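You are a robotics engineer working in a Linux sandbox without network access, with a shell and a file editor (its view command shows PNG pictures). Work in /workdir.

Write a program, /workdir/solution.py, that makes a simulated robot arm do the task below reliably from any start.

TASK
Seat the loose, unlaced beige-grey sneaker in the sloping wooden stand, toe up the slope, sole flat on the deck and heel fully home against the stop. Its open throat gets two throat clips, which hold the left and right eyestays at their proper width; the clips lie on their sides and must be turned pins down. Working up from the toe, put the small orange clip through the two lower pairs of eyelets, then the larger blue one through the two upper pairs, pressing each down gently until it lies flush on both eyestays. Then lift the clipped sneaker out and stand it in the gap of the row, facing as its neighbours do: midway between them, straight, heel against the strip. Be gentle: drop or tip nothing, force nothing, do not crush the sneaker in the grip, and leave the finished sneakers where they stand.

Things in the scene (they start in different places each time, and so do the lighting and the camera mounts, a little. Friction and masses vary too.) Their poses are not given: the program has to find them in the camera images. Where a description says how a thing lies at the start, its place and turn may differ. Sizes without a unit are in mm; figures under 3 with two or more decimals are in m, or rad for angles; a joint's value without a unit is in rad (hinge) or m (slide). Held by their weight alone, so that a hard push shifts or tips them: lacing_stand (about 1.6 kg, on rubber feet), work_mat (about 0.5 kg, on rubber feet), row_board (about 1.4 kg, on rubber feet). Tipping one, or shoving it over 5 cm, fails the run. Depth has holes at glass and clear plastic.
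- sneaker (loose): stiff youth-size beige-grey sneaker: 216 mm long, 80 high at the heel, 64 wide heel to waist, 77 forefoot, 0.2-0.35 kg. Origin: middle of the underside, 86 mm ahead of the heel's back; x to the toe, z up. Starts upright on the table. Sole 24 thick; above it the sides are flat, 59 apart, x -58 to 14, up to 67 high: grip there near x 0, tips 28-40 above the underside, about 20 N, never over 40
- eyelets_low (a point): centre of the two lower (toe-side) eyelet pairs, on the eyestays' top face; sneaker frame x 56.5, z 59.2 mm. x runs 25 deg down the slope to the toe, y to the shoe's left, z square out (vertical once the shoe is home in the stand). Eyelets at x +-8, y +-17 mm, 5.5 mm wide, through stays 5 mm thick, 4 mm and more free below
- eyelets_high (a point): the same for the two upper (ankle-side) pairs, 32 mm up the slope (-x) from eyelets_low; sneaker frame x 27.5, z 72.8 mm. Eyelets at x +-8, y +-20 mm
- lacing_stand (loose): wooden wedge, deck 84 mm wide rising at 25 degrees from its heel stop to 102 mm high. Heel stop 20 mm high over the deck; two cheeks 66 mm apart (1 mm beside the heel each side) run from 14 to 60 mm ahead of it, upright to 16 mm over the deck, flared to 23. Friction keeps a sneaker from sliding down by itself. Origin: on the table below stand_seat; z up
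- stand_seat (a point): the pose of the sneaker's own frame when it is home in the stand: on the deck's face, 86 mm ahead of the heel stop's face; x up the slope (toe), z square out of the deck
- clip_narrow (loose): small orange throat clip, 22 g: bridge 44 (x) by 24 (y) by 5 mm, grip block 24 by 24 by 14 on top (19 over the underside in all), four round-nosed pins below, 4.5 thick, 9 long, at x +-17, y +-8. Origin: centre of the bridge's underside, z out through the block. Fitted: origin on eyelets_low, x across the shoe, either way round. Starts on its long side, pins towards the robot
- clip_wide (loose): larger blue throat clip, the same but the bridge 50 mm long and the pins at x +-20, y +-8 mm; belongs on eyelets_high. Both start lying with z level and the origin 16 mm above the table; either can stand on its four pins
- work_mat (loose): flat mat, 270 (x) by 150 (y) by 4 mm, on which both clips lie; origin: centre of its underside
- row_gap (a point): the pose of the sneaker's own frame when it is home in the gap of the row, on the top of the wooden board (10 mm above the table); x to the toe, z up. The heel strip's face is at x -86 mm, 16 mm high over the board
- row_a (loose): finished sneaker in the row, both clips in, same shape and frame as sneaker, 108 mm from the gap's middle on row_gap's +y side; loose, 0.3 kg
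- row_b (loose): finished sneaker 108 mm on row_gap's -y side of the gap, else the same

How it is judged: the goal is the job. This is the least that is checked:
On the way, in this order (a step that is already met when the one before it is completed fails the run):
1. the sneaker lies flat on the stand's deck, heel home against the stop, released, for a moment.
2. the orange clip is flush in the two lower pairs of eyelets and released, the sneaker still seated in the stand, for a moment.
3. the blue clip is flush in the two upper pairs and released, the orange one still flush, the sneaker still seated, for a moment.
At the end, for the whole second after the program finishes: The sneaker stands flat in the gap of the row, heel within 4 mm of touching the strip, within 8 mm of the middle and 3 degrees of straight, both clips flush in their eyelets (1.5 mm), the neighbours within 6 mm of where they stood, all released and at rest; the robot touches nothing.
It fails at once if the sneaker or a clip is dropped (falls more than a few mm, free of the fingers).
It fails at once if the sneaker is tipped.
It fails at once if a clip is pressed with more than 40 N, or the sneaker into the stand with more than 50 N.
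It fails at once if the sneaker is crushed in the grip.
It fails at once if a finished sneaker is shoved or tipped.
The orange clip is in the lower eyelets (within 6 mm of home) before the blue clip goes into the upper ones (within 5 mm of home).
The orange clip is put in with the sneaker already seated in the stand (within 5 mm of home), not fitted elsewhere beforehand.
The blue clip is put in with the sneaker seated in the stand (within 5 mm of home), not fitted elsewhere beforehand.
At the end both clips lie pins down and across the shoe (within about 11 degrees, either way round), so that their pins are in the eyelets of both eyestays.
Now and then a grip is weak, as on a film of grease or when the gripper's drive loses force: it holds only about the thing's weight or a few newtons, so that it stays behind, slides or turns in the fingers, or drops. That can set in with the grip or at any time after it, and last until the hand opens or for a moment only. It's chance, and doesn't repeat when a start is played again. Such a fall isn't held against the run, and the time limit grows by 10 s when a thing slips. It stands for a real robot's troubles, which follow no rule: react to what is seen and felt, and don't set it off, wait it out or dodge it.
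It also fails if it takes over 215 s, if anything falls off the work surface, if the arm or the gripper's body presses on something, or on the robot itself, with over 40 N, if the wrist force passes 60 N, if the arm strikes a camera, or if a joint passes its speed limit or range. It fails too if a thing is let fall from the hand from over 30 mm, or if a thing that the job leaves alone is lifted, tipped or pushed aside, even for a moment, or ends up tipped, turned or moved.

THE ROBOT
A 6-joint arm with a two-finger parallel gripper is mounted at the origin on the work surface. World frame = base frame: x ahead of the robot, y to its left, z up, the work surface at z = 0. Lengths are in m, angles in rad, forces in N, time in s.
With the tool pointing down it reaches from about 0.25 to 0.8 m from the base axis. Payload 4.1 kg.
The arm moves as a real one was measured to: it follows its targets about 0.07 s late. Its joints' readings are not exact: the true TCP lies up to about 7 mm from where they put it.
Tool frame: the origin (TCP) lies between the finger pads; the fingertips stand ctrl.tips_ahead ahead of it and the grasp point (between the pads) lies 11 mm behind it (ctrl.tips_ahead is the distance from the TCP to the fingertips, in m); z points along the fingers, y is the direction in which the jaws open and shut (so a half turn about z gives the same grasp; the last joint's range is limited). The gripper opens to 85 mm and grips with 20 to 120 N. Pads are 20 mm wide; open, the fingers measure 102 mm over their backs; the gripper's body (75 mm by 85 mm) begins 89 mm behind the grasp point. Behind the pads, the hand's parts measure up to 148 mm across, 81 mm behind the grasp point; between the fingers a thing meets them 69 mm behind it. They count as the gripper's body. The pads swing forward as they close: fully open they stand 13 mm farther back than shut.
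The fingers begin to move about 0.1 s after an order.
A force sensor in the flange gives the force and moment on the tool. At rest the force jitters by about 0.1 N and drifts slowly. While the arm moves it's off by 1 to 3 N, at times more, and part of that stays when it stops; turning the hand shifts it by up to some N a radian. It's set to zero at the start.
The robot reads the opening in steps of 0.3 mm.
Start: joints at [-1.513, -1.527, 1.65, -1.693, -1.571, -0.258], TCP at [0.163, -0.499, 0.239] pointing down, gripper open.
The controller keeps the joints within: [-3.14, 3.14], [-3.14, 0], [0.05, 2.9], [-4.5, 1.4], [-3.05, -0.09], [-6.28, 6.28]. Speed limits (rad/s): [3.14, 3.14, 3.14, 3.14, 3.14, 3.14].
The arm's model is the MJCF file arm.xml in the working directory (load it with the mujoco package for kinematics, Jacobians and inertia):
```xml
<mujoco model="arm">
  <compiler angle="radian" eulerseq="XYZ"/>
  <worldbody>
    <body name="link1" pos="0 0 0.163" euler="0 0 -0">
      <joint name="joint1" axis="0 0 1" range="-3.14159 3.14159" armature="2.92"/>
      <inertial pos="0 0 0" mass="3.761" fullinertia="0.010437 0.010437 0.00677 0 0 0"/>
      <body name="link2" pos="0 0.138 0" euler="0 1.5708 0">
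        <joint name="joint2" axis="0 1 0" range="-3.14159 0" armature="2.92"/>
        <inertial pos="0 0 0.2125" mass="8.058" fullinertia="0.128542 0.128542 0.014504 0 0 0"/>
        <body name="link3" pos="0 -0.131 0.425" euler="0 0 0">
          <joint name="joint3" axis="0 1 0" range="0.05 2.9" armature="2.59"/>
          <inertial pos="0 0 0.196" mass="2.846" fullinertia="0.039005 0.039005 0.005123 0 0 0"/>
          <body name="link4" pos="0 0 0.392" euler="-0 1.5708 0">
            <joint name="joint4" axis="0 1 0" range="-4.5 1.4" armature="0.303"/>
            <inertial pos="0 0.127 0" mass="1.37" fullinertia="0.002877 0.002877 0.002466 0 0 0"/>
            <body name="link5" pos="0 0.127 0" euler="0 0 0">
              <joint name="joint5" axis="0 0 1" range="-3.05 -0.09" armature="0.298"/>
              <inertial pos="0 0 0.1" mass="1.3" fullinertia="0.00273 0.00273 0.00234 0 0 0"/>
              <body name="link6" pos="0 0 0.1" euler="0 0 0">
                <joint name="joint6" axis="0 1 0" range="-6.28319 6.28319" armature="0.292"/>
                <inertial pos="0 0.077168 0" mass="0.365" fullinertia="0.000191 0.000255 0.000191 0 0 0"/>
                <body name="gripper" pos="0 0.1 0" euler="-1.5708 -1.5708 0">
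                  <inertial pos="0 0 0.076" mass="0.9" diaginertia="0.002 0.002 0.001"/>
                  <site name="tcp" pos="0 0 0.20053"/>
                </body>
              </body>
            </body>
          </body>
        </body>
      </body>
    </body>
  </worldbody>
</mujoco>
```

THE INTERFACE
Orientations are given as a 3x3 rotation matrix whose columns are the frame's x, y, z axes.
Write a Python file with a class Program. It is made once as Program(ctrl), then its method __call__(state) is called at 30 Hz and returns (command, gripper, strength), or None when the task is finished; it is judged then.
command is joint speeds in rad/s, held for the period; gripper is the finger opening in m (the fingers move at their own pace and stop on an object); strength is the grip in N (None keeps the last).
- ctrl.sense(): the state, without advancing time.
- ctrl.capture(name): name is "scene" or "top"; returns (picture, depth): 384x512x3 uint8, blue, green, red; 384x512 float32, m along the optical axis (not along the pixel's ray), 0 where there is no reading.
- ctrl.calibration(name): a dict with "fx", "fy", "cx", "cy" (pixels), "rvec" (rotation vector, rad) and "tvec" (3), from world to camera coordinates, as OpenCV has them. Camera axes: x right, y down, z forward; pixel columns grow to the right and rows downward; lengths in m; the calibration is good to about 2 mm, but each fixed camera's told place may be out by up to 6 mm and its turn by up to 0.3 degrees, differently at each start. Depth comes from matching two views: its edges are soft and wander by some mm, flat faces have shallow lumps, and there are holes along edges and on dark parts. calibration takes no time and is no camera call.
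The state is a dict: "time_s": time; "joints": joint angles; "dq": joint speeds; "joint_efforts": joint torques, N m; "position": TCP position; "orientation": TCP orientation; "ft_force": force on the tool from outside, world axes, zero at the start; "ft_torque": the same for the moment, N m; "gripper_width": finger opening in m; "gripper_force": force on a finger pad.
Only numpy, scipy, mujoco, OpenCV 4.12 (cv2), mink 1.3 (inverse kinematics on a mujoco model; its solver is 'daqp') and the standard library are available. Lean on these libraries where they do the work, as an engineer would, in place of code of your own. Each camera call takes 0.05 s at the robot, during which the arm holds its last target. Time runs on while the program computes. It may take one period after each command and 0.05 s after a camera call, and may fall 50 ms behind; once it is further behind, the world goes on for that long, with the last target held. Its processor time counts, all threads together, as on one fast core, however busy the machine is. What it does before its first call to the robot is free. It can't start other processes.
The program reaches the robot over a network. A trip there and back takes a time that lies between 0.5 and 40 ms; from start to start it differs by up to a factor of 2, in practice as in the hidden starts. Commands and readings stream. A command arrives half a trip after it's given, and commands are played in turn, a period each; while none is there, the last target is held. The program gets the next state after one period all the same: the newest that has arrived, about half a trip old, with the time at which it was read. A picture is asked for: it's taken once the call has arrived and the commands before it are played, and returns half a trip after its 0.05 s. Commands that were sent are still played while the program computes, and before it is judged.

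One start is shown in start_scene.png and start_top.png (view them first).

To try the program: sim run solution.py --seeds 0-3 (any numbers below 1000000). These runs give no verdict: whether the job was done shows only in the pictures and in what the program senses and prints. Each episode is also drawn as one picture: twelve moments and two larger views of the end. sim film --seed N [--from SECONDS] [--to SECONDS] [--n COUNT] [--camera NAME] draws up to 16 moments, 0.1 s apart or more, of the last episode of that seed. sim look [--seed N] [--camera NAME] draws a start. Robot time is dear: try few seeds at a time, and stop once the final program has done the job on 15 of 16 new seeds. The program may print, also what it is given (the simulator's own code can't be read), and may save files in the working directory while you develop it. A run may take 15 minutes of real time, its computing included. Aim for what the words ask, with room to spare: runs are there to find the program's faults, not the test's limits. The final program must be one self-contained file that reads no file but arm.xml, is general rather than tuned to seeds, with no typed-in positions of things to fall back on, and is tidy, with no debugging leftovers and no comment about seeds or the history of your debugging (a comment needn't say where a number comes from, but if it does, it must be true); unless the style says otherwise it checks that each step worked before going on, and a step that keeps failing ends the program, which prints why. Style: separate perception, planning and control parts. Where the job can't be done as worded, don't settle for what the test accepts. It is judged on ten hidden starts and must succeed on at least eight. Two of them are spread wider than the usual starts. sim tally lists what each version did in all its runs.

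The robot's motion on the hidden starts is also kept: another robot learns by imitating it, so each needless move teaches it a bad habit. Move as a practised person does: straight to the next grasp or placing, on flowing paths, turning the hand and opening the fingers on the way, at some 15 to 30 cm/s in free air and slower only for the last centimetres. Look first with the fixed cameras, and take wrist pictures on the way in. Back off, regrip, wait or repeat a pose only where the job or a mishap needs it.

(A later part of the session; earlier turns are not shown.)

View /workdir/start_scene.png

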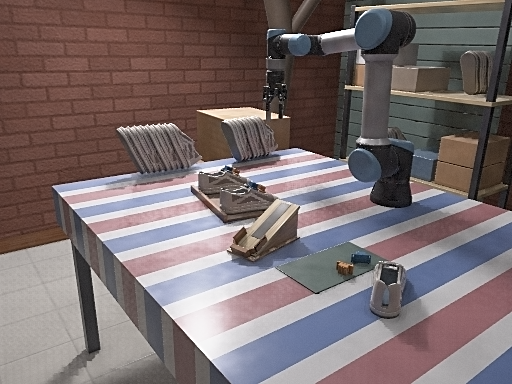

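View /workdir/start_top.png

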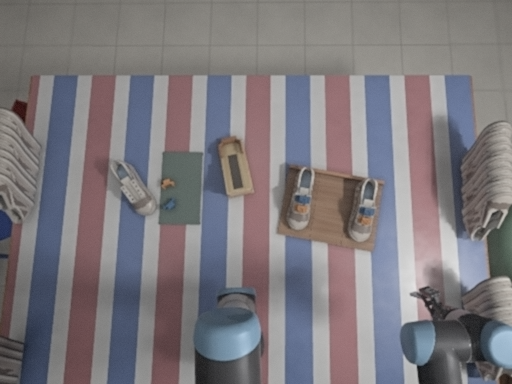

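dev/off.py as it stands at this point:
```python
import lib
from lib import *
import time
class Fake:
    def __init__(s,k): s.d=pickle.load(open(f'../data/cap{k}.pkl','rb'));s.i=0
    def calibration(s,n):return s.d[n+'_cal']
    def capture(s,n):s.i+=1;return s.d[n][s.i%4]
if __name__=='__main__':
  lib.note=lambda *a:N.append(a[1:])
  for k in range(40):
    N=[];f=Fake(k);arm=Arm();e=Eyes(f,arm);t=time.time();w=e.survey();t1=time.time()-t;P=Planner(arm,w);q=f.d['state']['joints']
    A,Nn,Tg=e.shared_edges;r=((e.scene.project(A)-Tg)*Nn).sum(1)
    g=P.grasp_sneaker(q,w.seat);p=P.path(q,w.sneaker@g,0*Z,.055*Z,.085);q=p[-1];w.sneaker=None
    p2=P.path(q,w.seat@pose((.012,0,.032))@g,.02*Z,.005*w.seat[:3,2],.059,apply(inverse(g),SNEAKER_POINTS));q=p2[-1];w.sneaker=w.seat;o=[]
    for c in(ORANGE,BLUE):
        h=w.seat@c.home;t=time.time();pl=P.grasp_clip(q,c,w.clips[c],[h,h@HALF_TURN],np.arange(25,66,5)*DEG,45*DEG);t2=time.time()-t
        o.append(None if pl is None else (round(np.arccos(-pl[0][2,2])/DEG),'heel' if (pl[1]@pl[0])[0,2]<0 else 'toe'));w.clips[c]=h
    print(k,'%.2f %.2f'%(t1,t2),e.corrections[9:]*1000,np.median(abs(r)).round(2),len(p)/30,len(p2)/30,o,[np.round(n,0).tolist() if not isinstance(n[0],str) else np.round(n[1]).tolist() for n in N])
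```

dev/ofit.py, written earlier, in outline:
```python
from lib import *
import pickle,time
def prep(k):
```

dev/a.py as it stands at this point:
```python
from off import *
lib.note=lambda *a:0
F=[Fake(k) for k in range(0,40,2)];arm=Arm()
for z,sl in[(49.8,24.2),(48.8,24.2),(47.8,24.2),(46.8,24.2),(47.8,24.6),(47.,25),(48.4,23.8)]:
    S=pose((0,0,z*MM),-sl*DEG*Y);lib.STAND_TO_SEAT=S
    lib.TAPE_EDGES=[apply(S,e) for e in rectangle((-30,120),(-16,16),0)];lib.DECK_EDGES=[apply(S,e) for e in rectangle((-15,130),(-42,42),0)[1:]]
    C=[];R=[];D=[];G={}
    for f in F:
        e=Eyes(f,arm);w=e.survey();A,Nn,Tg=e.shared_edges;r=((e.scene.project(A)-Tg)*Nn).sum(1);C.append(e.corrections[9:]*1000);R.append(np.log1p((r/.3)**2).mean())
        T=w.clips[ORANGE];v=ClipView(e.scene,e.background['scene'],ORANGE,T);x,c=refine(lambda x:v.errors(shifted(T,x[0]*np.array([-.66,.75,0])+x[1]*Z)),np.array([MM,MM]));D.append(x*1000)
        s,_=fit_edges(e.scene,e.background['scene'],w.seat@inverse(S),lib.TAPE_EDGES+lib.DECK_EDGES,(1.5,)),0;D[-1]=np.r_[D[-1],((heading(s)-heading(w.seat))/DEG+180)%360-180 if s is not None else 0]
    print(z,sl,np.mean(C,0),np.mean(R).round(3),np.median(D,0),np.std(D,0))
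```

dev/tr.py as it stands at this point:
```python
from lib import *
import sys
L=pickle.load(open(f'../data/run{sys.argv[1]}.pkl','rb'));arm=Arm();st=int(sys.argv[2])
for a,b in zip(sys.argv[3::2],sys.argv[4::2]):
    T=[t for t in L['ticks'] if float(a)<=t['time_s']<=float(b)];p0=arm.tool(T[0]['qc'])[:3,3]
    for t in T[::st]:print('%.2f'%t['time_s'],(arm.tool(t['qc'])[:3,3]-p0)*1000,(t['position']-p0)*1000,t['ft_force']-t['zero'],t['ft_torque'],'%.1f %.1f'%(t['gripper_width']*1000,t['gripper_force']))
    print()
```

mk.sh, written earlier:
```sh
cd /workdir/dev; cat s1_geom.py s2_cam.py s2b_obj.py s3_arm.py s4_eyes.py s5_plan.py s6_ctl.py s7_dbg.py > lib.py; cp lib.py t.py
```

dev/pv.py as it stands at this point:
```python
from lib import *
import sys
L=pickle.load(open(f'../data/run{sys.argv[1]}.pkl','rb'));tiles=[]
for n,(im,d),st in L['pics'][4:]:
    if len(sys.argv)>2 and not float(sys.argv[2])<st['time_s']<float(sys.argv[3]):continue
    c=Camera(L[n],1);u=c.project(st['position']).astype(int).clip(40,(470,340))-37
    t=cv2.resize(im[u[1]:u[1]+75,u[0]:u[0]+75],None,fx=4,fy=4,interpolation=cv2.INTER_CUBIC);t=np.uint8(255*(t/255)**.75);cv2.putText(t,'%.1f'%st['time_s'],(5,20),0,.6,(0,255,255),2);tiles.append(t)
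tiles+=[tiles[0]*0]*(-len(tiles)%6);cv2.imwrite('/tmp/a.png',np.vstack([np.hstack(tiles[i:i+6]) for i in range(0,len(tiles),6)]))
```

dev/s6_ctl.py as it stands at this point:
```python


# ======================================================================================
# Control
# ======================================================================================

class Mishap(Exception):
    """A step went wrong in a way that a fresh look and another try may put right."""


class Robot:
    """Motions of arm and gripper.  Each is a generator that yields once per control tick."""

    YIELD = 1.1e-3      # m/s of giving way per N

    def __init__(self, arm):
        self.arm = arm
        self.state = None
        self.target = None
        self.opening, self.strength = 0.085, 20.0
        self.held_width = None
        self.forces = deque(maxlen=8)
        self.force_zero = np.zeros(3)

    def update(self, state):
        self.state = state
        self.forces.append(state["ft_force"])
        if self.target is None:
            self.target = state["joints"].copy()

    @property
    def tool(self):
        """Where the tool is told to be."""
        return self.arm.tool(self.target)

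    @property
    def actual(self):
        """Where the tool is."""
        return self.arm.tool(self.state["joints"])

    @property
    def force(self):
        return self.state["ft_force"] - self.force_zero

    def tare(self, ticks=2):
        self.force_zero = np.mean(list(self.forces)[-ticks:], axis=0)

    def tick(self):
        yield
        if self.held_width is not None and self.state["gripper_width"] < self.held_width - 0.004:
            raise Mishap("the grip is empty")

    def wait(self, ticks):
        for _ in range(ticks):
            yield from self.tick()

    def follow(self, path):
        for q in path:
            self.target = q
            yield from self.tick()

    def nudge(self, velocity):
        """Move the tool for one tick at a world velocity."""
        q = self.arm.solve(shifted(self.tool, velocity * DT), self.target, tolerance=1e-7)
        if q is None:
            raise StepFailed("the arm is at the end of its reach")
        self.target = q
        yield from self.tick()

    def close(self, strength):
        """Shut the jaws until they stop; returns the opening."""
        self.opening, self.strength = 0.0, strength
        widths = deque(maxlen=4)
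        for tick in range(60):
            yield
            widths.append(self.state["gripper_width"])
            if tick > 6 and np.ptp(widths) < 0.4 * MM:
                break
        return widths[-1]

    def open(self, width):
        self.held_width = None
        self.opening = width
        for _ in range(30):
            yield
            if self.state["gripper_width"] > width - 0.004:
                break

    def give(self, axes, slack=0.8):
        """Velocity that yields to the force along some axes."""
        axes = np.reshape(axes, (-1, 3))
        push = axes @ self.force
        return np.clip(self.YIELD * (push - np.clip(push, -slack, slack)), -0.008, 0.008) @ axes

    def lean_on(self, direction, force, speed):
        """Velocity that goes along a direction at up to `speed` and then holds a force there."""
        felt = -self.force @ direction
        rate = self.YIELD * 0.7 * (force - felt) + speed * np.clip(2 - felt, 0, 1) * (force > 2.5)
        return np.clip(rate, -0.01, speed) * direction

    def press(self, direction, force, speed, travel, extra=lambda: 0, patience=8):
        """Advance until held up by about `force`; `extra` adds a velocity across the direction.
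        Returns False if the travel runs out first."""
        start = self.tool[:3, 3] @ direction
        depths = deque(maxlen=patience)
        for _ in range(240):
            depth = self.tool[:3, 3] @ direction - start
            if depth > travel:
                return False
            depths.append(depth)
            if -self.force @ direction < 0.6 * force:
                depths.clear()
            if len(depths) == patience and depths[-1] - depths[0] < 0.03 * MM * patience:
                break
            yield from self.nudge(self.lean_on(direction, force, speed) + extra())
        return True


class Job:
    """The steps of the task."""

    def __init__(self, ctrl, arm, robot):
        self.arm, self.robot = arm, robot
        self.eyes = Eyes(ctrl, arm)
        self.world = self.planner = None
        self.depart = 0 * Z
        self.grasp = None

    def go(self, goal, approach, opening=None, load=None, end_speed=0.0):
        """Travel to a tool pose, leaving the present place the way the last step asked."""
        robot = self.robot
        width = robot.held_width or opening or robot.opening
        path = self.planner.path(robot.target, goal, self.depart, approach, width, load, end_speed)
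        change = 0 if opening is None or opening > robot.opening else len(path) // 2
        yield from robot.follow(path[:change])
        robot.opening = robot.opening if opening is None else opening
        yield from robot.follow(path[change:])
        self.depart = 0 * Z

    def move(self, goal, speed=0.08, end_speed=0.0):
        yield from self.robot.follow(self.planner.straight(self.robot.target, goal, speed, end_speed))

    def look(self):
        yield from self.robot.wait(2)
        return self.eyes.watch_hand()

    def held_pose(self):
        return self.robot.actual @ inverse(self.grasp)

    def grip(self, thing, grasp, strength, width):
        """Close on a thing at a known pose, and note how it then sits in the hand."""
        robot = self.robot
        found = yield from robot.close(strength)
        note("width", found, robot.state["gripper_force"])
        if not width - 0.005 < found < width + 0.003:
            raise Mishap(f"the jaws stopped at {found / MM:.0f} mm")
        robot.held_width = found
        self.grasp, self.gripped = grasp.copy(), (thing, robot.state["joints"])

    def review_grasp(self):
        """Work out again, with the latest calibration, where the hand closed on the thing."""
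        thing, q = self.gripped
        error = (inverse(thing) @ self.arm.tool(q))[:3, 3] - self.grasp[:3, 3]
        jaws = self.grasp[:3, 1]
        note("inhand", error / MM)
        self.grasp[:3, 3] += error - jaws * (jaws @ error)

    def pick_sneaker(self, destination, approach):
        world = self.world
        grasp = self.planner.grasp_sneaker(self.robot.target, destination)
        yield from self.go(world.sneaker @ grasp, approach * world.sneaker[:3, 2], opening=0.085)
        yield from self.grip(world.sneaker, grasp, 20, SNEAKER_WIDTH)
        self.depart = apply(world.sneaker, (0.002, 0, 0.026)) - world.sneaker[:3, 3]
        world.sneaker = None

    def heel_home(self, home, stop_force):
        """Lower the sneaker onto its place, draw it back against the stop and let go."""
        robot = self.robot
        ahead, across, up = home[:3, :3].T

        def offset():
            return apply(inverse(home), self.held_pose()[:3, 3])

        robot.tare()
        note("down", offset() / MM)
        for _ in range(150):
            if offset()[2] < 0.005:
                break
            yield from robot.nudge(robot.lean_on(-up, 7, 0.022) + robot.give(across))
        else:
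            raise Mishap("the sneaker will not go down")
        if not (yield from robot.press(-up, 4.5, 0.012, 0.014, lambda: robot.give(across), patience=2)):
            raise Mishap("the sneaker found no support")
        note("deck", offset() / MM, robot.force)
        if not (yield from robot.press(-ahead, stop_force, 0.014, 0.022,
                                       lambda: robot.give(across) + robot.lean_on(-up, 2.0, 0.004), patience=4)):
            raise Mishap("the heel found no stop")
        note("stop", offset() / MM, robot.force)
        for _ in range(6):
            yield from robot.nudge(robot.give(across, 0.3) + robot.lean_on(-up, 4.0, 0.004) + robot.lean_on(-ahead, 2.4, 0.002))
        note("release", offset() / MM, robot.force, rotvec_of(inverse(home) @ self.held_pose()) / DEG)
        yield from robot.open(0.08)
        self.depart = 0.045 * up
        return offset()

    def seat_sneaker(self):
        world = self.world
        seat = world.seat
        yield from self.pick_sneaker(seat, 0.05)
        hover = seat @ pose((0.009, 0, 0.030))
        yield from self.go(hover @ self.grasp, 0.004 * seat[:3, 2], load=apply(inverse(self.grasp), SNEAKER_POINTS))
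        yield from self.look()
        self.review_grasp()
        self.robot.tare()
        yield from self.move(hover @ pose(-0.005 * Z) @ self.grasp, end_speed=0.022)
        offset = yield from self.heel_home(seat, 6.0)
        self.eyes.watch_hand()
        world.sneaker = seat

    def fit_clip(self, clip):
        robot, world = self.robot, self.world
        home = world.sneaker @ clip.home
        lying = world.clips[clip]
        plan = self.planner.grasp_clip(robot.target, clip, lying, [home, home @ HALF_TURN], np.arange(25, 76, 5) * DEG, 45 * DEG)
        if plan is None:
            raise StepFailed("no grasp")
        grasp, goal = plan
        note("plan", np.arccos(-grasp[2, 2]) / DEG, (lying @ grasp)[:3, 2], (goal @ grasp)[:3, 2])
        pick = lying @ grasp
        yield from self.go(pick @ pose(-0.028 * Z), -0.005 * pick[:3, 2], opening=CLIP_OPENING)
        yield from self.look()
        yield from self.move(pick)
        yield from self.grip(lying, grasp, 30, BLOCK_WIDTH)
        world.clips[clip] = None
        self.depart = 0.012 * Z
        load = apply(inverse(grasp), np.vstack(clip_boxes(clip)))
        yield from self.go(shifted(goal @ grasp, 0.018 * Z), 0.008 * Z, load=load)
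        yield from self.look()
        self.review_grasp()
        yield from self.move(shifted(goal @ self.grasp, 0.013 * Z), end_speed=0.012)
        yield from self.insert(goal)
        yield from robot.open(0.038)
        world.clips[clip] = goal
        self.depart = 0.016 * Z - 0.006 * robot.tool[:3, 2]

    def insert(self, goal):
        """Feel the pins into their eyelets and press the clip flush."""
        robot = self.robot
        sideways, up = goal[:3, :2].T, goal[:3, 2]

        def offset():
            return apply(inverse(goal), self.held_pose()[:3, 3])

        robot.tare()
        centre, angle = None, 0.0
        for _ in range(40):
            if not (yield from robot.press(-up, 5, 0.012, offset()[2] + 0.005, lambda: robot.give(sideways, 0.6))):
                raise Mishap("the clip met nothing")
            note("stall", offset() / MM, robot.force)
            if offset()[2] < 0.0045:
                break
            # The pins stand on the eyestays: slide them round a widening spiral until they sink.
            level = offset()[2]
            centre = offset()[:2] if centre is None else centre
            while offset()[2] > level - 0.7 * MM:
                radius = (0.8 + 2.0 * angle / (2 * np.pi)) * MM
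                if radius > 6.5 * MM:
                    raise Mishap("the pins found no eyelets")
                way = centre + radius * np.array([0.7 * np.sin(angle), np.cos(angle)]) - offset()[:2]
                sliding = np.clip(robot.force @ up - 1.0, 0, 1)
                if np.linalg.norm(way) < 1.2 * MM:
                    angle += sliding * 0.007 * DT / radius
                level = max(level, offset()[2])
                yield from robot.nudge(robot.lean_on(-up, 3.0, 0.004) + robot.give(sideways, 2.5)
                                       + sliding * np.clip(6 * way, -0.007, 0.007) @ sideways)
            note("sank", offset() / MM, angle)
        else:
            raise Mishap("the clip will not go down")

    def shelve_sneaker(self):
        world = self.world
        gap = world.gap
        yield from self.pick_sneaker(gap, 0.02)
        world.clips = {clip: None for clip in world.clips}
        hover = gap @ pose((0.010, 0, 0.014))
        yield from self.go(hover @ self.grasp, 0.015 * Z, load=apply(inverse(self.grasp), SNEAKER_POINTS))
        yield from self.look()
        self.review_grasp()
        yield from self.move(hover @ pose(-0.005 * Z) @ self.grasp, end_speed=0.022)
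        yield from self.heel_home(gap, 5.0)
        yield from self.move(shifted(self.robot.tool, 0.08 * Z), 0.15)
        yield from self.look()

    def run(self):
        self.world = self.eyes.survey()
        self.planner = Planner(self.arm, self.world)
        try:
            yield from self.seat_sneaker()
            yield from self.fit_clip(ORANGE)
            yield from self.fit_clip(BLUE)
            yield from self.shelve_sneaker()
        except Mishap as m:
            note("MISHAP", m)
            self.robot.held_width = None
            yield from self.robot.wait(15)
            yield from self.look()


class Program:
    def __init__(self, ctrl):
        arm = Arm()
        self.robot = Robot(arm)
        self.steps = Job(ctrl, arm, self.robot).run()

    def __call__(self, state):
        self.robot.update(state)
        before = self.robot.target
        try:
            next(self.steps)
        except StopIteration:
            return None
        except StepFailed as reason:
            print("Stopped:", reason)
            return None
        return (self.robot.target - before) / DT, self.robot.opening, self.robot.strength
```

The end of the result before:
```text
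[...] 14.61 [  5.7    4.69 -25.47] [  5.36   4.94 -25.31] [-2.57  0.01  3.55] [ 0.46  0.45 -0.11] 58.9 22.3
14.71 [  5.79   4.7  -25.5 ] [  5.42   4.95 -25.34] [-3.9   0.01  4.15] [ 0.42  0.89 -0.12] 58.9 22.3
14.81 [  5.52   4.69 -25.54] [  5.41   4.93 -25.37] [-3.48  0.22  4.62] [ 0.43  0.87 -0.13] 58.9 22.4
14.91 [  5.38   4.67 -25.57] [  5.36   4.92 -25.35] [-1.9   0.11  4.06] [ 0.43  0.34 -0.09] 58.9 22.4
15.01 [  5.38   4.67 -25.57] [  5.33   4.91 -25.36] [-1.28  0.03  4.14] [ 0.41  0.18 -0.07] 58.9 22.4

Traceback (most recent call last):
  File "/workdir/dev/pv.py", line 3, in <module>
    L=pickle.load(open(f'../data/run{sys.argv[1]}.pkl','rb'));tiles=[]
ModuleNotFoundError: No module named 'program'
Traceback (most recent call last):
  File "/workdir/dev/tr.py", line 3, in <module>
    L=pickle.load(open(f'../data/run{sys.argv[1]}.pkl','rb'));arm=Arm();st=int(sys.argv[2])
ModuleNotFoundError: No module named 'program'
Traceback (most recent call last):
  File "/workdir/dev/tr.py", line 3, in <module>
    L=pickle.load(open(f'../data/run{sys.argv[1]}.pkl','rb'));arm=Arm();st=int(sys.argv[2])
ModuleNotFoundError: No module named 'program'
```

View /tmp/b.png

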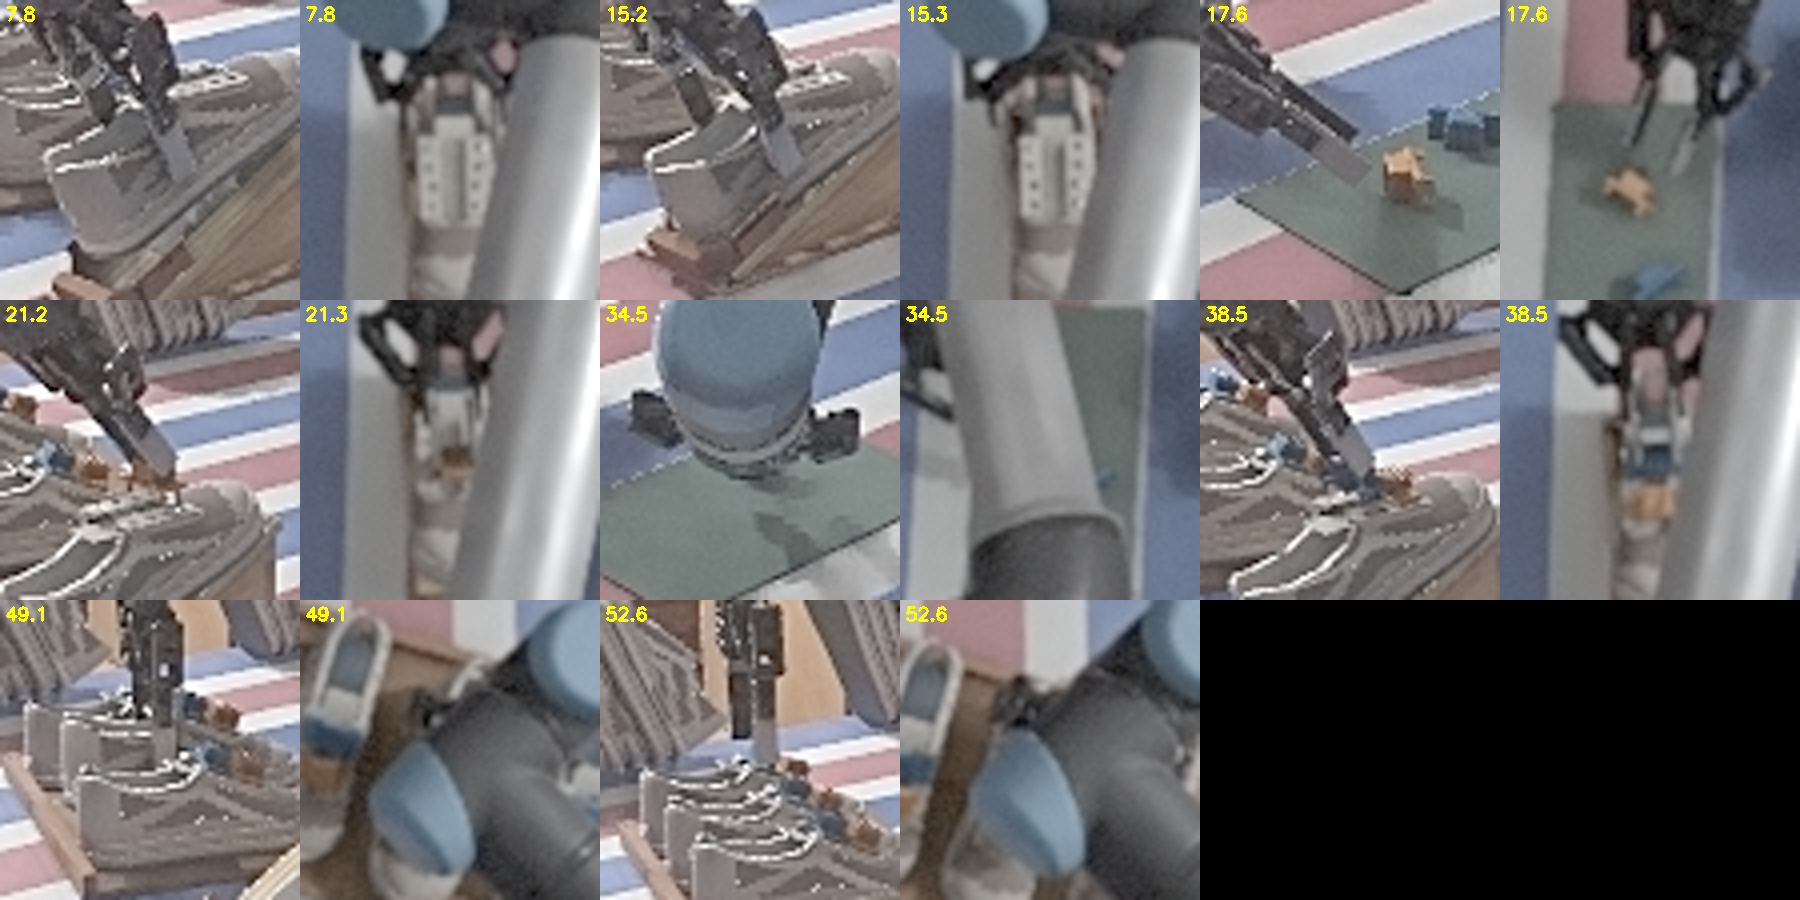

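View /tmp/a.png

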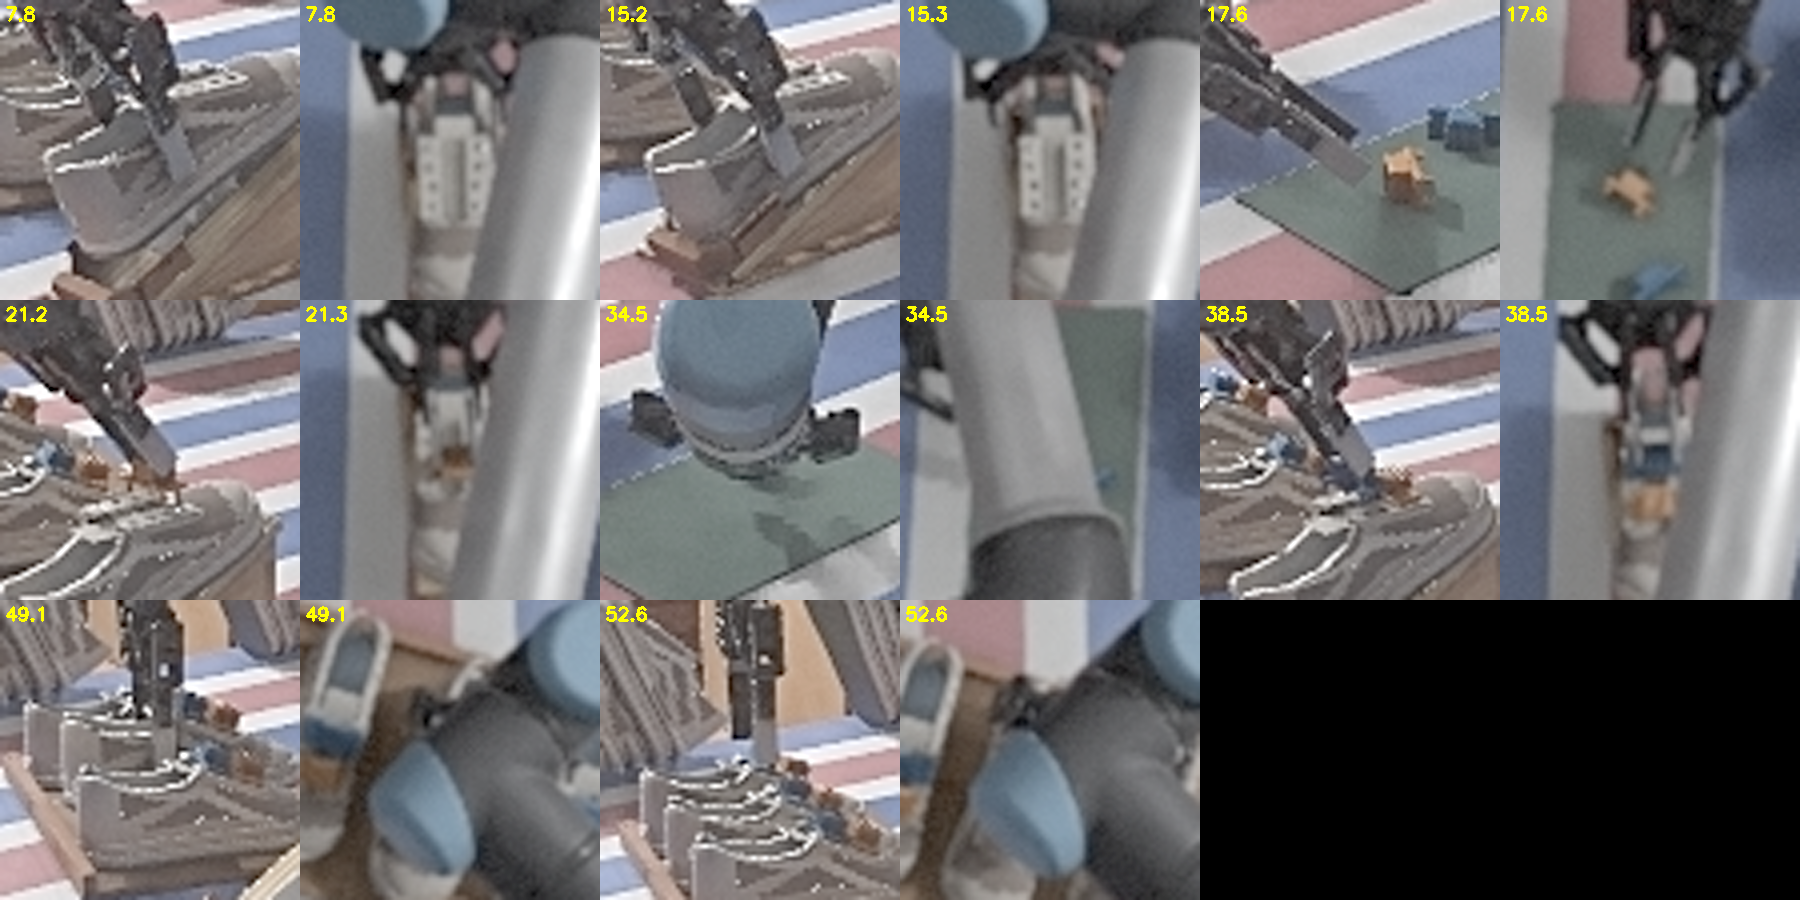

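```bash
cd /workdir/dev; echo "class Mishap(Exception): pass" > program.py; sed -i 's/note("MISHAP", m)/note("MISHAP", str(m))/' s6_ctl.py
cat >> s1_geom.py <<'E'
EYELETS = np.vstack([apply(clip.home, box((-clip.pin_x, clip.pin_x), (-8, 8), (0,))) for clip in (ORANGE, BLUE)])
E
cat >> s2b_obj.py <<'E'


def find_eyelets(camera, colour, sneaker, hiding=(), reach=7 * MM, turn=6 * DEG):
    """Refine a sneaker's pose, within the level plane, by the dark dots of its eyelets.
    Returns None if too few of them show."""
    holes = apply(sneaker, EYELETS)
    window = Window(camera, holes, 8)
    hidden = window.draw([(p, 1) for p in hiding], [1])[..., 0]
    grey = np.log(np.float32(window.cut(colour)).mean(2) + 5)
    grey = cv2.GaussianBlur(cv2.resize(grey, None, fx=4, fy=4, interpolation=cv2.INTER_CUBIC), (0, 0), 1.5)
    # A dot is darker than its surroundings in every direction: the lesser curvature is positive.
    uu, vv, uv = (cv2.Sobel(grey, cv2.CV_32F, *order, ksize=5) for order in ((2, 0), (0, 2), (1, 1)))
    dots = np.maximum((uu + vv) / 2 - np.hypot((uu - vv) / 2, uv), 0)
    pixels = (camera.project(holes) - window.low).round().astype(int).clip(0, np.array(window.size) - 1)
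    holes = holes[hidden[pixels[:, 1], pixels[:, 0]] < 0.5]
    if len(holes) < 4:
        return None
    centre = apply(sneaker, EYELETS.mean(0))
    best = np.zeros(3)
    for scale in (1.0, 0.15):
        grid = np.linspace(-scale, scale, 15)
        changes = best + np.stack(np.meshgrid(grid, grid, grid), -1).reshape(-1, 3) * (reach, reach, turn)
        points = holes + changes[:, None] * (1, 1, 0) + changes[:, None, 2:] * np.cross(Z, holes - centre)
        at = np.float32((camera.project(points) - window.low + 0.5) * 4 - 0.5)
        strengths = cv2.remap(dots, at[..., 0], at[..., 1], cv2.INTER_LINEAR)
        index = np.argmax((strengths ** 0.7).sum(1))
        best = changes[index]
    find_eyelets.dbg = strengths[index]
    if np.sort(strengths[index])[-4] < 0.05:
        return None
    return pose(centre + best * (1, 1, 0), best[2] * Z) @ pose(-centre) @ sneaker
E
sh mk.sh; cat > a.py <<'E'
from off import *
from ofit import rel
lib.note=lambda *a:0
arm=Arm();R=[];tiles=[]
def tile(c,im,T):
    u=c.project(apply(T,EYELETS.mean(0))).astype(int)-18;t=cv2.resize(np.uint8(im[u[1]:u[1]+36,u[0]:u[0]+36]),None,fx=5,fy=5,interpolation=cv2.INTER_CUBIC);t=cv2.normalize(t,None,0,255,cv2.NORM_MINMAX)
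    for p in (c.project(apply(T,EYELETS))-u+.5)*5:cv2.circle(t,tuple(p.astype(int)),1,(0,0,255),-1)
    tiles.append(t)
for k in range(40):
    e=Eyes(Fake(k),arm);w=e.survey();t=time.time();T=find_eyelets(e.top,e.background['top'],w.sneaker)
    print(k,round(heading(w.sneaker)/DEG),None if T is None else rel(w.sneaker,T),find_eyelets.dbg,round(time.time()-t,3));tile(e.top,e.background['top'],w.sneaker if T is None else T)
class Rep:
    def __init__(s,L):s.L=L;s.i=0
    def calibration(s,n):return s.L[n]
    def capture(s,n):s.i+=1;assert s.L['pics'][s.i-1][0]==n;return s.L['pics'][s.i-1][1]
    def sense(s):return s.L['pics'][s.i-1][2]
for k in(2,3,4):
    L=pickle.load(open(f'../data/run{k}.pkl','rb'));arm=Arm();e=Eyes(Rep(L),arm);w=e.survey();T=find_eyelets(e.top,e.background['top'],w.sneaker);print('run',k,rel(w.sneaker,T))
    for i,S in((5,w.seat@pose((.009,0,.028))),(7,w.seat),(9,w.seat)):
        n,(im,d),st=L['pics'][i];T=find_eyelets(e.top,im,S,arm.outline(st['joints']));print(None if T is None else rel(S,T),find_eyelets.dbg);tile(e.top,im,S if T is None else T)
tiles+=[tiles[0]*0]*(-len(tiles)%10)
cv2.imwrite('/tmp/a.png',np.vstack([np.hstack(tiles[i:i+10]) for i in range(0,len(tiles),10)]))
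E
python a.py;  python tr.py 1 1 5.3 6.7;  python tr.py 4 4 48.8 53
```

View /tmp/a.png

```text
0 -156 [ 4.63 -2.18 -4.41] [0.09 0.03 0.38 0.65 0.37 0.16 0.06 0.79] 0.005
1 -90 [ 3.85 -2.23  0.51] [1.04 1.03 0.73 0.97 0.73 0.66 0.43 0.42] 0.004
2 -162 [ 5.36 -2.49 -1.24] [1.18 0.6  0.26 0.77 0.61 0.61 0.8  0.23] 0.004
3 -44 [ 1.2  -0.78  0.47] [0.63 0.92 0.45 0.81 0.25 0.97 0.93 0.59] 0.004
4 -155 [ 4.65 -1.36 -3.09] [0.37 0.53 0.57 0.36 0.3  0.76 0.28 0.44] 0.004
5 -82 [ 2.99 -2.18  2.23] [0.6  1.6  0.56 0.95 0.63 0.76 0.6  0.49] 0.004
6 -132 [ 4.1  -1.74 -1.24] [0.87 0.62 0.61 0.71 0.16 0.36 0.57 0.34] 0.004
7 -135 [ 5.25 -2.57 -2.61] [0.31 1.17 0.71 0.78 0.15 0.3  0.57 0.3 ] 0.004
8 -136 [ 2.65 -0.82 -3.09] [1.14 0.77 0.86 1.02 0.42 0.71 0.76 0.7 ] 0.004
9 -151 [ 4.21 -2.1  -2.06] [0.82 1.07 0.64 0.22 0.42 0.63 0.45 0.85] 0.004
10 102 [-2.63  2.   -0.99] [0.06 1.06 0.64 0.76 0.9  0.62 0.16 0.79] 0.004
11 161 [ 2.83  0.27 -2.36] [0.1  0.98 0.13 0.32 0.58 0.82 0.95 0.91] 0.004
12 -146 [ 4.38 -1.73 -0.99] [0.77 0.93 1.05 0.99 0.46 0.57 1.11 0.93] 0.004
13 175 [ 2.88 -2.21 -1.71] [0.65 0.45 0.57 0.51 0.13 0.82 0.82 0.4 ] 0.004
14 2 [-1.65  0.95  3.3 ] [1.07 0.24 0.67 0.94 0.14 1.   0.38 0.02] 0.004
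15 -63 [ 0.75 -0.84  2.19] [0.64 1.08 0.41 0.42 0.42 0.62 0.31 0.43] 0.004
16 11 [-1.77  1.62  3.09] [0.64 0.89 0.74 0.77 0.34 1.29 0.   0.29] 0.004
17 172 [ 5.04 -1.34 -1.93] [1.02 0.51 0.35 0.78 0.45 0.7  0.51 0.41] 0.004
18 -160 [ 4.09 -2.56 -1.71] [0.51 0.45 0.52 0.45 0.22 0.1  0.56 0.02] 0.004
19 -26 [-1.39  2.59  0.77] [0.24 0.54 0.   0.12 0.49 0.5  0.41 0.3 ] 0.004
20 165 [ 4.06 -0.19 -3.56] [0.36 0.44 0.53 0.57 0.61 0.7  0.57 0.56] 0.004
21 -137 [ 3.86 -1.59 -1.93] [1.12 0.3  0.82 1.23 0.38 0.42 0.68 0.66] 0.004
22 -150 [ 3.18 -2.5  -3.3 ] [0.15 0.56 0.8  0.08 0.41 0.52 0.26 0.5 ] 0.004
23 145 [ 3.55  0.79 -1.8 ] [0.59 0.47 0.95 0.33 0.1  0.67 0.71 1.41] 0.004
24 -151 [ 4.06 -0.71 -2.36] [0.75 0.71 0.85 0.64 0.51 0.44 1.04 0.36] 0.004
25 44 [-2.75  1.31  1.59] [0.3  0.93 0.12 0.24 0.66 0.64 0.27 0.39] 0.004
26 -143 [ 4.07 -1.62 -0.73] [0.38 0.42 0.69 0.92 0.44 0.51 0.59 0.73] 0.004
27 -76 [ 5.86 -1.83  1.46] [0.48 0.61 0.4  0.52 0.68 0.38 0.51 0.54] 0.004
28 -149 [ 5.14 -0.91 -2.7 ] [0.58 0.45 0.51 0.94 0.41 0.44 0.28 0.38] 0.004
29 15 [-3.47  2.06  3.3 ] [0.61 0.72 0.71 0.62 1.28 0.82 0.83 0.73] 0.004
30 -129 [ 5.58 -2.05 -1.84] [0.58 0.59 0.63 0.62 0.55 0.63 0.37 0.54] 0.004
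31 -127 [-6.44 -2.42 -2.53] [0.   0.   0.01 0.57 0.   0.32 0.07 0.24] 0.004
32 -148 [ 6.53 -1.91 -2.83] [0.44 0.69 0.93 0.95 0.53 0.38 0.68 0.53] 0.004
33 -149 [ 3.71 -2.16  0.39] [0.68 0.95 0.7  0.71 0.36 0.52 0.47 0.65] 0.004
34 -136 [ 5.61 -2.39 -0.6 ] [0.57 0.75 1.08 0.45 0.63 0.37 0.62 0.62] 0.004
35 -100 [ 2.18 -1.91  0.39] [0.71 0.8  0.88 0.79 0.5  0.58 0.58 0.78] 0.004
36 -156 [ 5.18 -2.11 -1.97] [0.35 0.47 1.09 1.03 0.45 0.25 0.55 0.6 ] 0.004
37 -148 [ 4.42 -3.89 -0.86] [0.34 0.64 0.   0.46 0.06 0.26 0.25 0.  ] 0.004
38 -24 [-0.86  1.56  1.59] [0.65 0.22 0.31 0.95 0.97 0.72 0.8  0.87] 0.004
39 -148 [ 5.62 -2.38 -1.37] [0.55 0.68 0.81 0.78 0.32 0.28 0.39 0.47] 0.004
run 2 [ 0.11 -1.07  0.73]
None [0.63 0.96 0.52 0.73 0.26 0.87 0.92 0.54]
None [0.63 0.96 0.52 0.73 0.26 0.87 0.92 0.54]
[0.69 0.47 0.  ] [0.96 0.28 0.43 1.09 0.3  0.62 0.3  0.56]
run 3 [ 4.73 -1.31 -4.33]
[ 1.6  -0.51 -3.13] [0.6  0.93 0.57 0.23]
[-0.54 -3.81 -3.24] [1.13 1.86 0.89 0.29]
None [1.13 1.86 0.89 0.29]
run 4 [ 4.9  -1.11 -3.69]
[-0.17 -2.23 -3.44] [0.88 1.26 1.51 1.62 0.18 0.8  0.81]
[ 0.48 -4.64 -3.87] [1.21 2.04 2.18 1.08 0.39 0.92 1.01]
[ 0.27 -4.12 -4.38] [1.18 0.88 0.77 0.84 0.65 0.34 0.64 0.53]
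5.31 [0. 0. 0.] [-0.01 -0.01 -0.02] [-2.66  6.3   0.61] [0.06 0.   0.08] 71.7 0.0
5.34 [0. 0. 0.] [-0.01  0.    0.  ] [-2.55  6.25  0.54] [ 0.06 -0.    0.08] 66.6 0.0
5.38 [0. 0. 0.] [-0.01  0.    0.  ] [-2.63  6.17  0.42] [ 0.06 -0.    0.07] 61.8 0.0
5.41 [0. 0. 0.] [0.15 0.12 0.25] [-1.83  7.64  2.55] [ 0.42 -0.2   0.07] 58.2 23.6
5.44 [0. 0. 0.] [0.19 0.17 0.35] [-2.33  6.11  3.31] [ 0.17 -0.02  0.08] 58.2 23.9
5.47 [0. 0. 0.] [0.19 0.18 0.34] [-2.64  6.08  4.12] [0.1  0.02 0.08] 58.2 24.0
5.51 [ 0.   -0.02  0.22] [0.19 0.18 0.36] [-2.44  6.05  4.07] [0.13 0.03 0.1 ] 58.2 24.0
5.54 [ 0.   -0.05  0.65] [0.19 0.17 0.36] [-2.08  6.46  3.62] [ 0.2  -0.04  0.08] 58.2 24.0
5.58 [ 0.   -0.11  1.34] [0.16 0.13 0.41] [-2.26  6.22  0.92] [ 0.2  -0.09  0.08] 58.2 23.7
5.61 [ 0.   -0.21  2.55] [ 0.06 -0.01  0.53] [-3.37  5.74  0.03] [0.02 0.07 0.03] 58.2 19.4
5.64 [-0.   -0.34  4.39] [-0.01 -0.15  0.9 ] [-2.74  5.86 -1.74] [ 0.05 -0.01  0.08] 58.2 19.1
5.67 [-0.   -0.51  6.65] [-0.1  -0.29  1.64] [-2.57  6.24 -0.98] [ 0.07 -0.12  0.09] 58.9 5.6
5.71 [-0.01 -0.71  9.34] [-0.11 -0.39  2.99] [-2.92  5.64 -1.74] [ 0.06 -0.13  0.08] 58.9 5.4
5.74 [-0.01 -0.95 12.43] [-0.11 -0.54  4.86] [-2.94  6.22 -0.96] [ 0.06 -0.1   0.08] 58.9 5.1
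5.78 [-0.   -1.23 15.72] [-0.12 -0.7   7.21] [-2.88  6.16 -1.21] [ 0.05 -0.06  0.07] 58.9 4.4
5.81 [-0.01 -1.49 19.25] [-0.13 -0.9   9.98] [-3.27  5.42 -1.5 ] [ 0.05 -0.02  0.07] 58.9 4.1
5.84 [-0.04 -1.66 23.04] [-0.14 -1.11 13.07] [-2.85  5.83 -0.85] [0.05 0.05 0.08] 58.9 3.8
5.88 [ 0.01 -2.23 27.09] [-0.13 -1.37 16.45] [-3.41  5.82 -1.01] [0.03 0.09 0.08] 58.9 3.5
5.91 [ 0.29 -3.92 31.29] [-0.13 -1.59 20.07] [-3.86  7.01 -1.37] [0.08 0.11 0.08] 58.9 3.3
5.94 [ 0.93 -7.29 34.94] [-0.12 -2.   23.92] [-3.56  6.62 -1.15] [0.15 0.07 0.06] 58.9 3.2
5.97 [  1.84 -11.92  37.96] [ 0.04 -3.02 27.99] [-5.1   7.01 -0.78] [0.26 0.19 0.07] 58.9 2.8
6.01 [  2.94 -17.42  40.55] [ 0.45 -5.15 31.95] [-3.9   7.62  0.19] [0.3  0.19 0.07] 58.9 3.2
6.04 [  4.25 -23.86  42.84] [ 1.11 -8.68 35.41] [-3.27  6.87  0.6 ] [0.28 0.2  0.06] 58.6 4.0
6.08 [  5.75 -31.17  44.88] [  2.08 -13.34  38.47] [-2.02  6.56  1.4 ] [ 0.24 -0.31  0.07] 57.9 1.0
6.11 [  5.75 -31.17  44.88] [  3.24 -19.04  41.07] [-3.25  9.32 -0.59] [0.45 0.08 0.09] 53.1 11.9
6.14 [  5.75 -31.17  44.88] [  4.47 -25.28  43.19] [-0.74  3.7   0.04] [-0.31 -0.4   0.1 ] 53.1 10.6
6.17 [  5.75 -31.17  44.88] [  5.55 -29.25  44.56] [-2.38  3.42  1.  ] [-0.29 -0.1   0.07] 53.8 2.2
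6.21 [  5.75 -31.17  44.88] [  6.   -30.71  45.16] [-2.9   5.39  0.54] [-0.06 -0.03  0.08] 53.8 2.1
6.24 [  5.75 -31.17  44.88] [  6.03 -31.17  45.24] [-2.88  6.18  0.24] [ 0.07 -0.06  0.08] 53.8 2.1
6.28 [  5.75 -31.17  44.88] [  6.01 -31.25  45.18] [-2.62  6.26  0.37] [ 0.06 -0.15  0.08] 53.8 2.7
6.31 [  5.75 -31.17  44.88] [  5.99 -31.25  45.13] [-2.53  6.22  0.31] [ 0.05 -0.16  0.09] 53.8 3.7
6.34 [  5.75 -31.17  44.88] [  5.93 -31.23  45.07] [-2.91  6.41  0.19] [ 0.03 -0.16  0.08] 53.8 4.1
6.38 [  5.75 -31.17  44.88] [  5.9  -31.21  45.02] [-2.89  6.37  0.31] [ 0.03 -0.16  0.09] 53.8 4.3
6.41 [  5.75 -31.17  44.88] [  5.88 -31.2   45.  ] [-2.83  6.1   0.37] [ 0.01 -0.17  0.08] 53.4 4.3
6.44 [  5.75 -31.17  44.88] [  5.86 -31.19  44.98] [-2.66  6.26  0.25] [ 0.02 -0.17  0.09] 53.4 4.3
6.47 [  5.75 -31.17  44.88] [  5.85 -31.18  44.97] [-2.48  6.25  0.39] [ 0.02 -0.15  0.09] 53.4 4.3
6.51 [  5.75 -31.17  44.88] [  5.86 -31.18  44.97] [-2.47  6.13  0.39] [ 0.   -0.16  0.09] 53.4 4.3
6.54 [  5.75 -31.17  44.88] [  5.85 -31.18  44.96] [-2.8   6.19  0.29] [ 0.02 -0.18  0.08] 53.4 4.3
6.58 [  5.75 -31.17  44.88] [  5.85 -31.17  44.96] [-2.86  6.27  0.48] [ 0.02 -0.17  0.08] 53.4 4.3
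6.61 [  5.75 -31.17  44.88] [  5.85 -31.18  44.96] [-2.59  6.22  0.29] [ 0.02 -0.17  0.08] 53.4 4.3
6.64 [  5.75 -31.17  44.88] [  5.84 -31.17  44.96] [-2.71  6.16  0.38] [ 0.02 -0.17  0.09] 53.4 4.3
6.67 [  5.75 -31.17  44.88] [  5.84 -31.18  44.95] [-2.54  6.11  0.2 ] [ 0.01 -0.17  0.09] 53.4 4.3

48.80 [0. 0. 0.] [ 0.21 -0.05  0.27] [1.29 0.   5.11] [ 0.06 -0.44 -0.12] 58.6 21.4
48.93 [ 0.4  -0.09  1.18] [ 0.17 -0.02  0.33] [0.78 0.3  2.21] [-0.05 -0.63 -0.08] 58.6 21.2
49.07 [ 3.02 -0.65  8.82] [ 0.84 -0.09  2.73] [-0.57  0.26 -2.87] [-0.2  -1.06 -0.  ] 58.6 21.8
49.20 [ 7.54 -1.61 22.04] [ 4.17 -0.83 12.34] [-0.51  0.42 -2.14] [-0.17 -1.07 -0.02] 58.6 21.8
49.33 [15.06 -4.93 43.09] [ 9.37 -2.09 27.52] [-0.18  0.61 -3.27] [-0.16 -1.05 -0.03] 58.6 21.8
49.47 [ 26.97 -19.01  71.17] [18.34 -7.92 51.37] [-0.34  0.78 -4.26] [-0.02 -1.03 -0.09] 58.6 21.8
49.60 [ 40.62 -47.03  94.1 ] [ 31.44 -26.6   79.06] [ 1.63  1.53 -1.3 ] [-0.04 -0.98 -0.08] 58.6 21.8
49.73 [ 54.17 -82.03 105.99] [ 45.22 -57.44  98.65] [ 1.47  1.41 -0.79] [-0.17 -0.92 -0.02] 58.6 21.8
49.87 [  67.48 -118.98  108.45] [ 58.65 -93.42 107.31] [ 1.23  0.07 -1.16] [-0.23 -0.78 -0.01] 58.6 21.8
50.00 [  80.34 -155.82  106.28] [  71.65 -130.44  107.79] [ 1.14 -0.1  -1.82] [-0.24 -0.62 -0.  ] 58.6 21.8
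50.13 [  93.2  -192.32  101.8 ] [  84.36 -167.2   105.06] [ 0.7   0.85 -2.18] [-0.2  -0.44 -0.  ] 58.6 21.8
50.27 [ 106.15 -227.23   90.54] [  97.27 -203.4    98.93] [-0.56 -0.1   0.19] [-0.16 -0.27  0.  ] 58.6 21.8
50.40 [ 118.49 -258.17   70.24] [ 110.09 -237.33   85.06] [-0.45 -0.81 -0.52] [-0.12 -0.15 -0.  ] 58.6 21.8
50.53 [ 128.1  -281.14   40.88] [ 121.81 -266.33   61.83] [-0.65 -0.04 -0.18] [-0.09 -0.14 -0.01] 58.6 21.8
50.67 [ 132.25 -290.68   10.55] [ 129.66 -285.33   30.67] [ 1.17 -1.72 -1.59] [-0.1  -0.27  0.01] 58.6 22.0
50.80 [ 132.78 -291.72   -9.6 ] [ 132.19 -291.25    2.59] [-0.4   0.22 -1.85] [-0.08 -0.04 -0.01] 58.2 22.0
50.93 [ 132.82 -291.75  -17.66] [ 132.6  -291.56  -13.46] [ 1.32 -0.22  2.3 ] [ 0.23  0.02 -0.06] 58.2 21.0
51.07 [ 132.83 -291.76  -18.64] [ 132.8  -291.64  -18.35] [0.7  0.42 2.94] [ 0.21  0.02 -0.06] 58.2 21.1
51.30 [ 132.86 -291.77  -19.67] [ 132.9  -291.71  -18.58] [0.35 0.92 3.12] [ 0.3   0.07 -0.08] 58.2 21.1
51.43 [ 132.98 -291.77  -23.79] [ 133.09 -291.79  -20.56] [1.38 0.05 4.17] [ 0.2   0.   -0.06] 58.2 21.2
51.57 [ 133.02 -291.77  -25.62] [ 133.86 -292.22  -22.95] [-0.49  0.82  6.13] [ 1.21  0.49 -0.12] 58.2 23.5
51.70 [ 133.02 -291.76  -25.67] [ 134.14 -292.39  -22.96] [-0.56  1.01  5.67] [ 1.26  0.47 -0.12] 58.2 23.5
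51.83 [ 133.02 -291.76  -25.78] [ 134.16 -292.39  -22.98] [-1.13  1.15  6.19] [ 1.34  0.57 -0.12] 58.2 23.5
51.97 [ 133.02 -291.73  -25.82] [ 134.18 -292.41  -23.  ] [-1.05  1.26  6.82] [ 1.33  0.56 -0.13] 58.2 23.5
52.10 [ 133.03 -291.71  -25.84] [ 134.2  -292.39  -22.99] [-0.96  1.02  6.89] [ 1.3   0.59 -0.14] 58.2 23.5
52.23 [ 133.03 -291.7   -25.84] [ 134.2  -292.39  -22.98] [-1.21  0.94  7.29] [ 1.29  0.6  -0.14] 58.2 23.5
52.37 [ 133.03 -291.69  -25.85] [ 134.19 -292.4   -23.  ] [-1.2   0.99  6.9 ] [ 1.28  0.6  -0.14] 58.2 23.5
52.50 [ 133.03 -291.69  -25.85] [ 134.2  -292.37  -23.01] [-1.05  0.99  7.16] [ 1.27  0.61 -0.14] 58.2 23.5
52.63 [ 133.03 -291.68  -25.85] [ 134.2  -292.38  -23.  ] [-1.14  1.06  7.06] [ 1.27  0.58 -0.14] 58.2 23.5
52.77 [ 133.03 -291.67  -25.85] [ 134.2  -292.38  -22.99] [-0.84  1.14  6.82] [ 1.25  0.6  -0.14] 58.2 23.5
52.90 [ 133.03 -291.67  -25.86] [ 134.2  -292.37  -23.  ] [-1.08  0.76  7.04] [ 1.27  0.61 -0.14] 58.2 23.5
```

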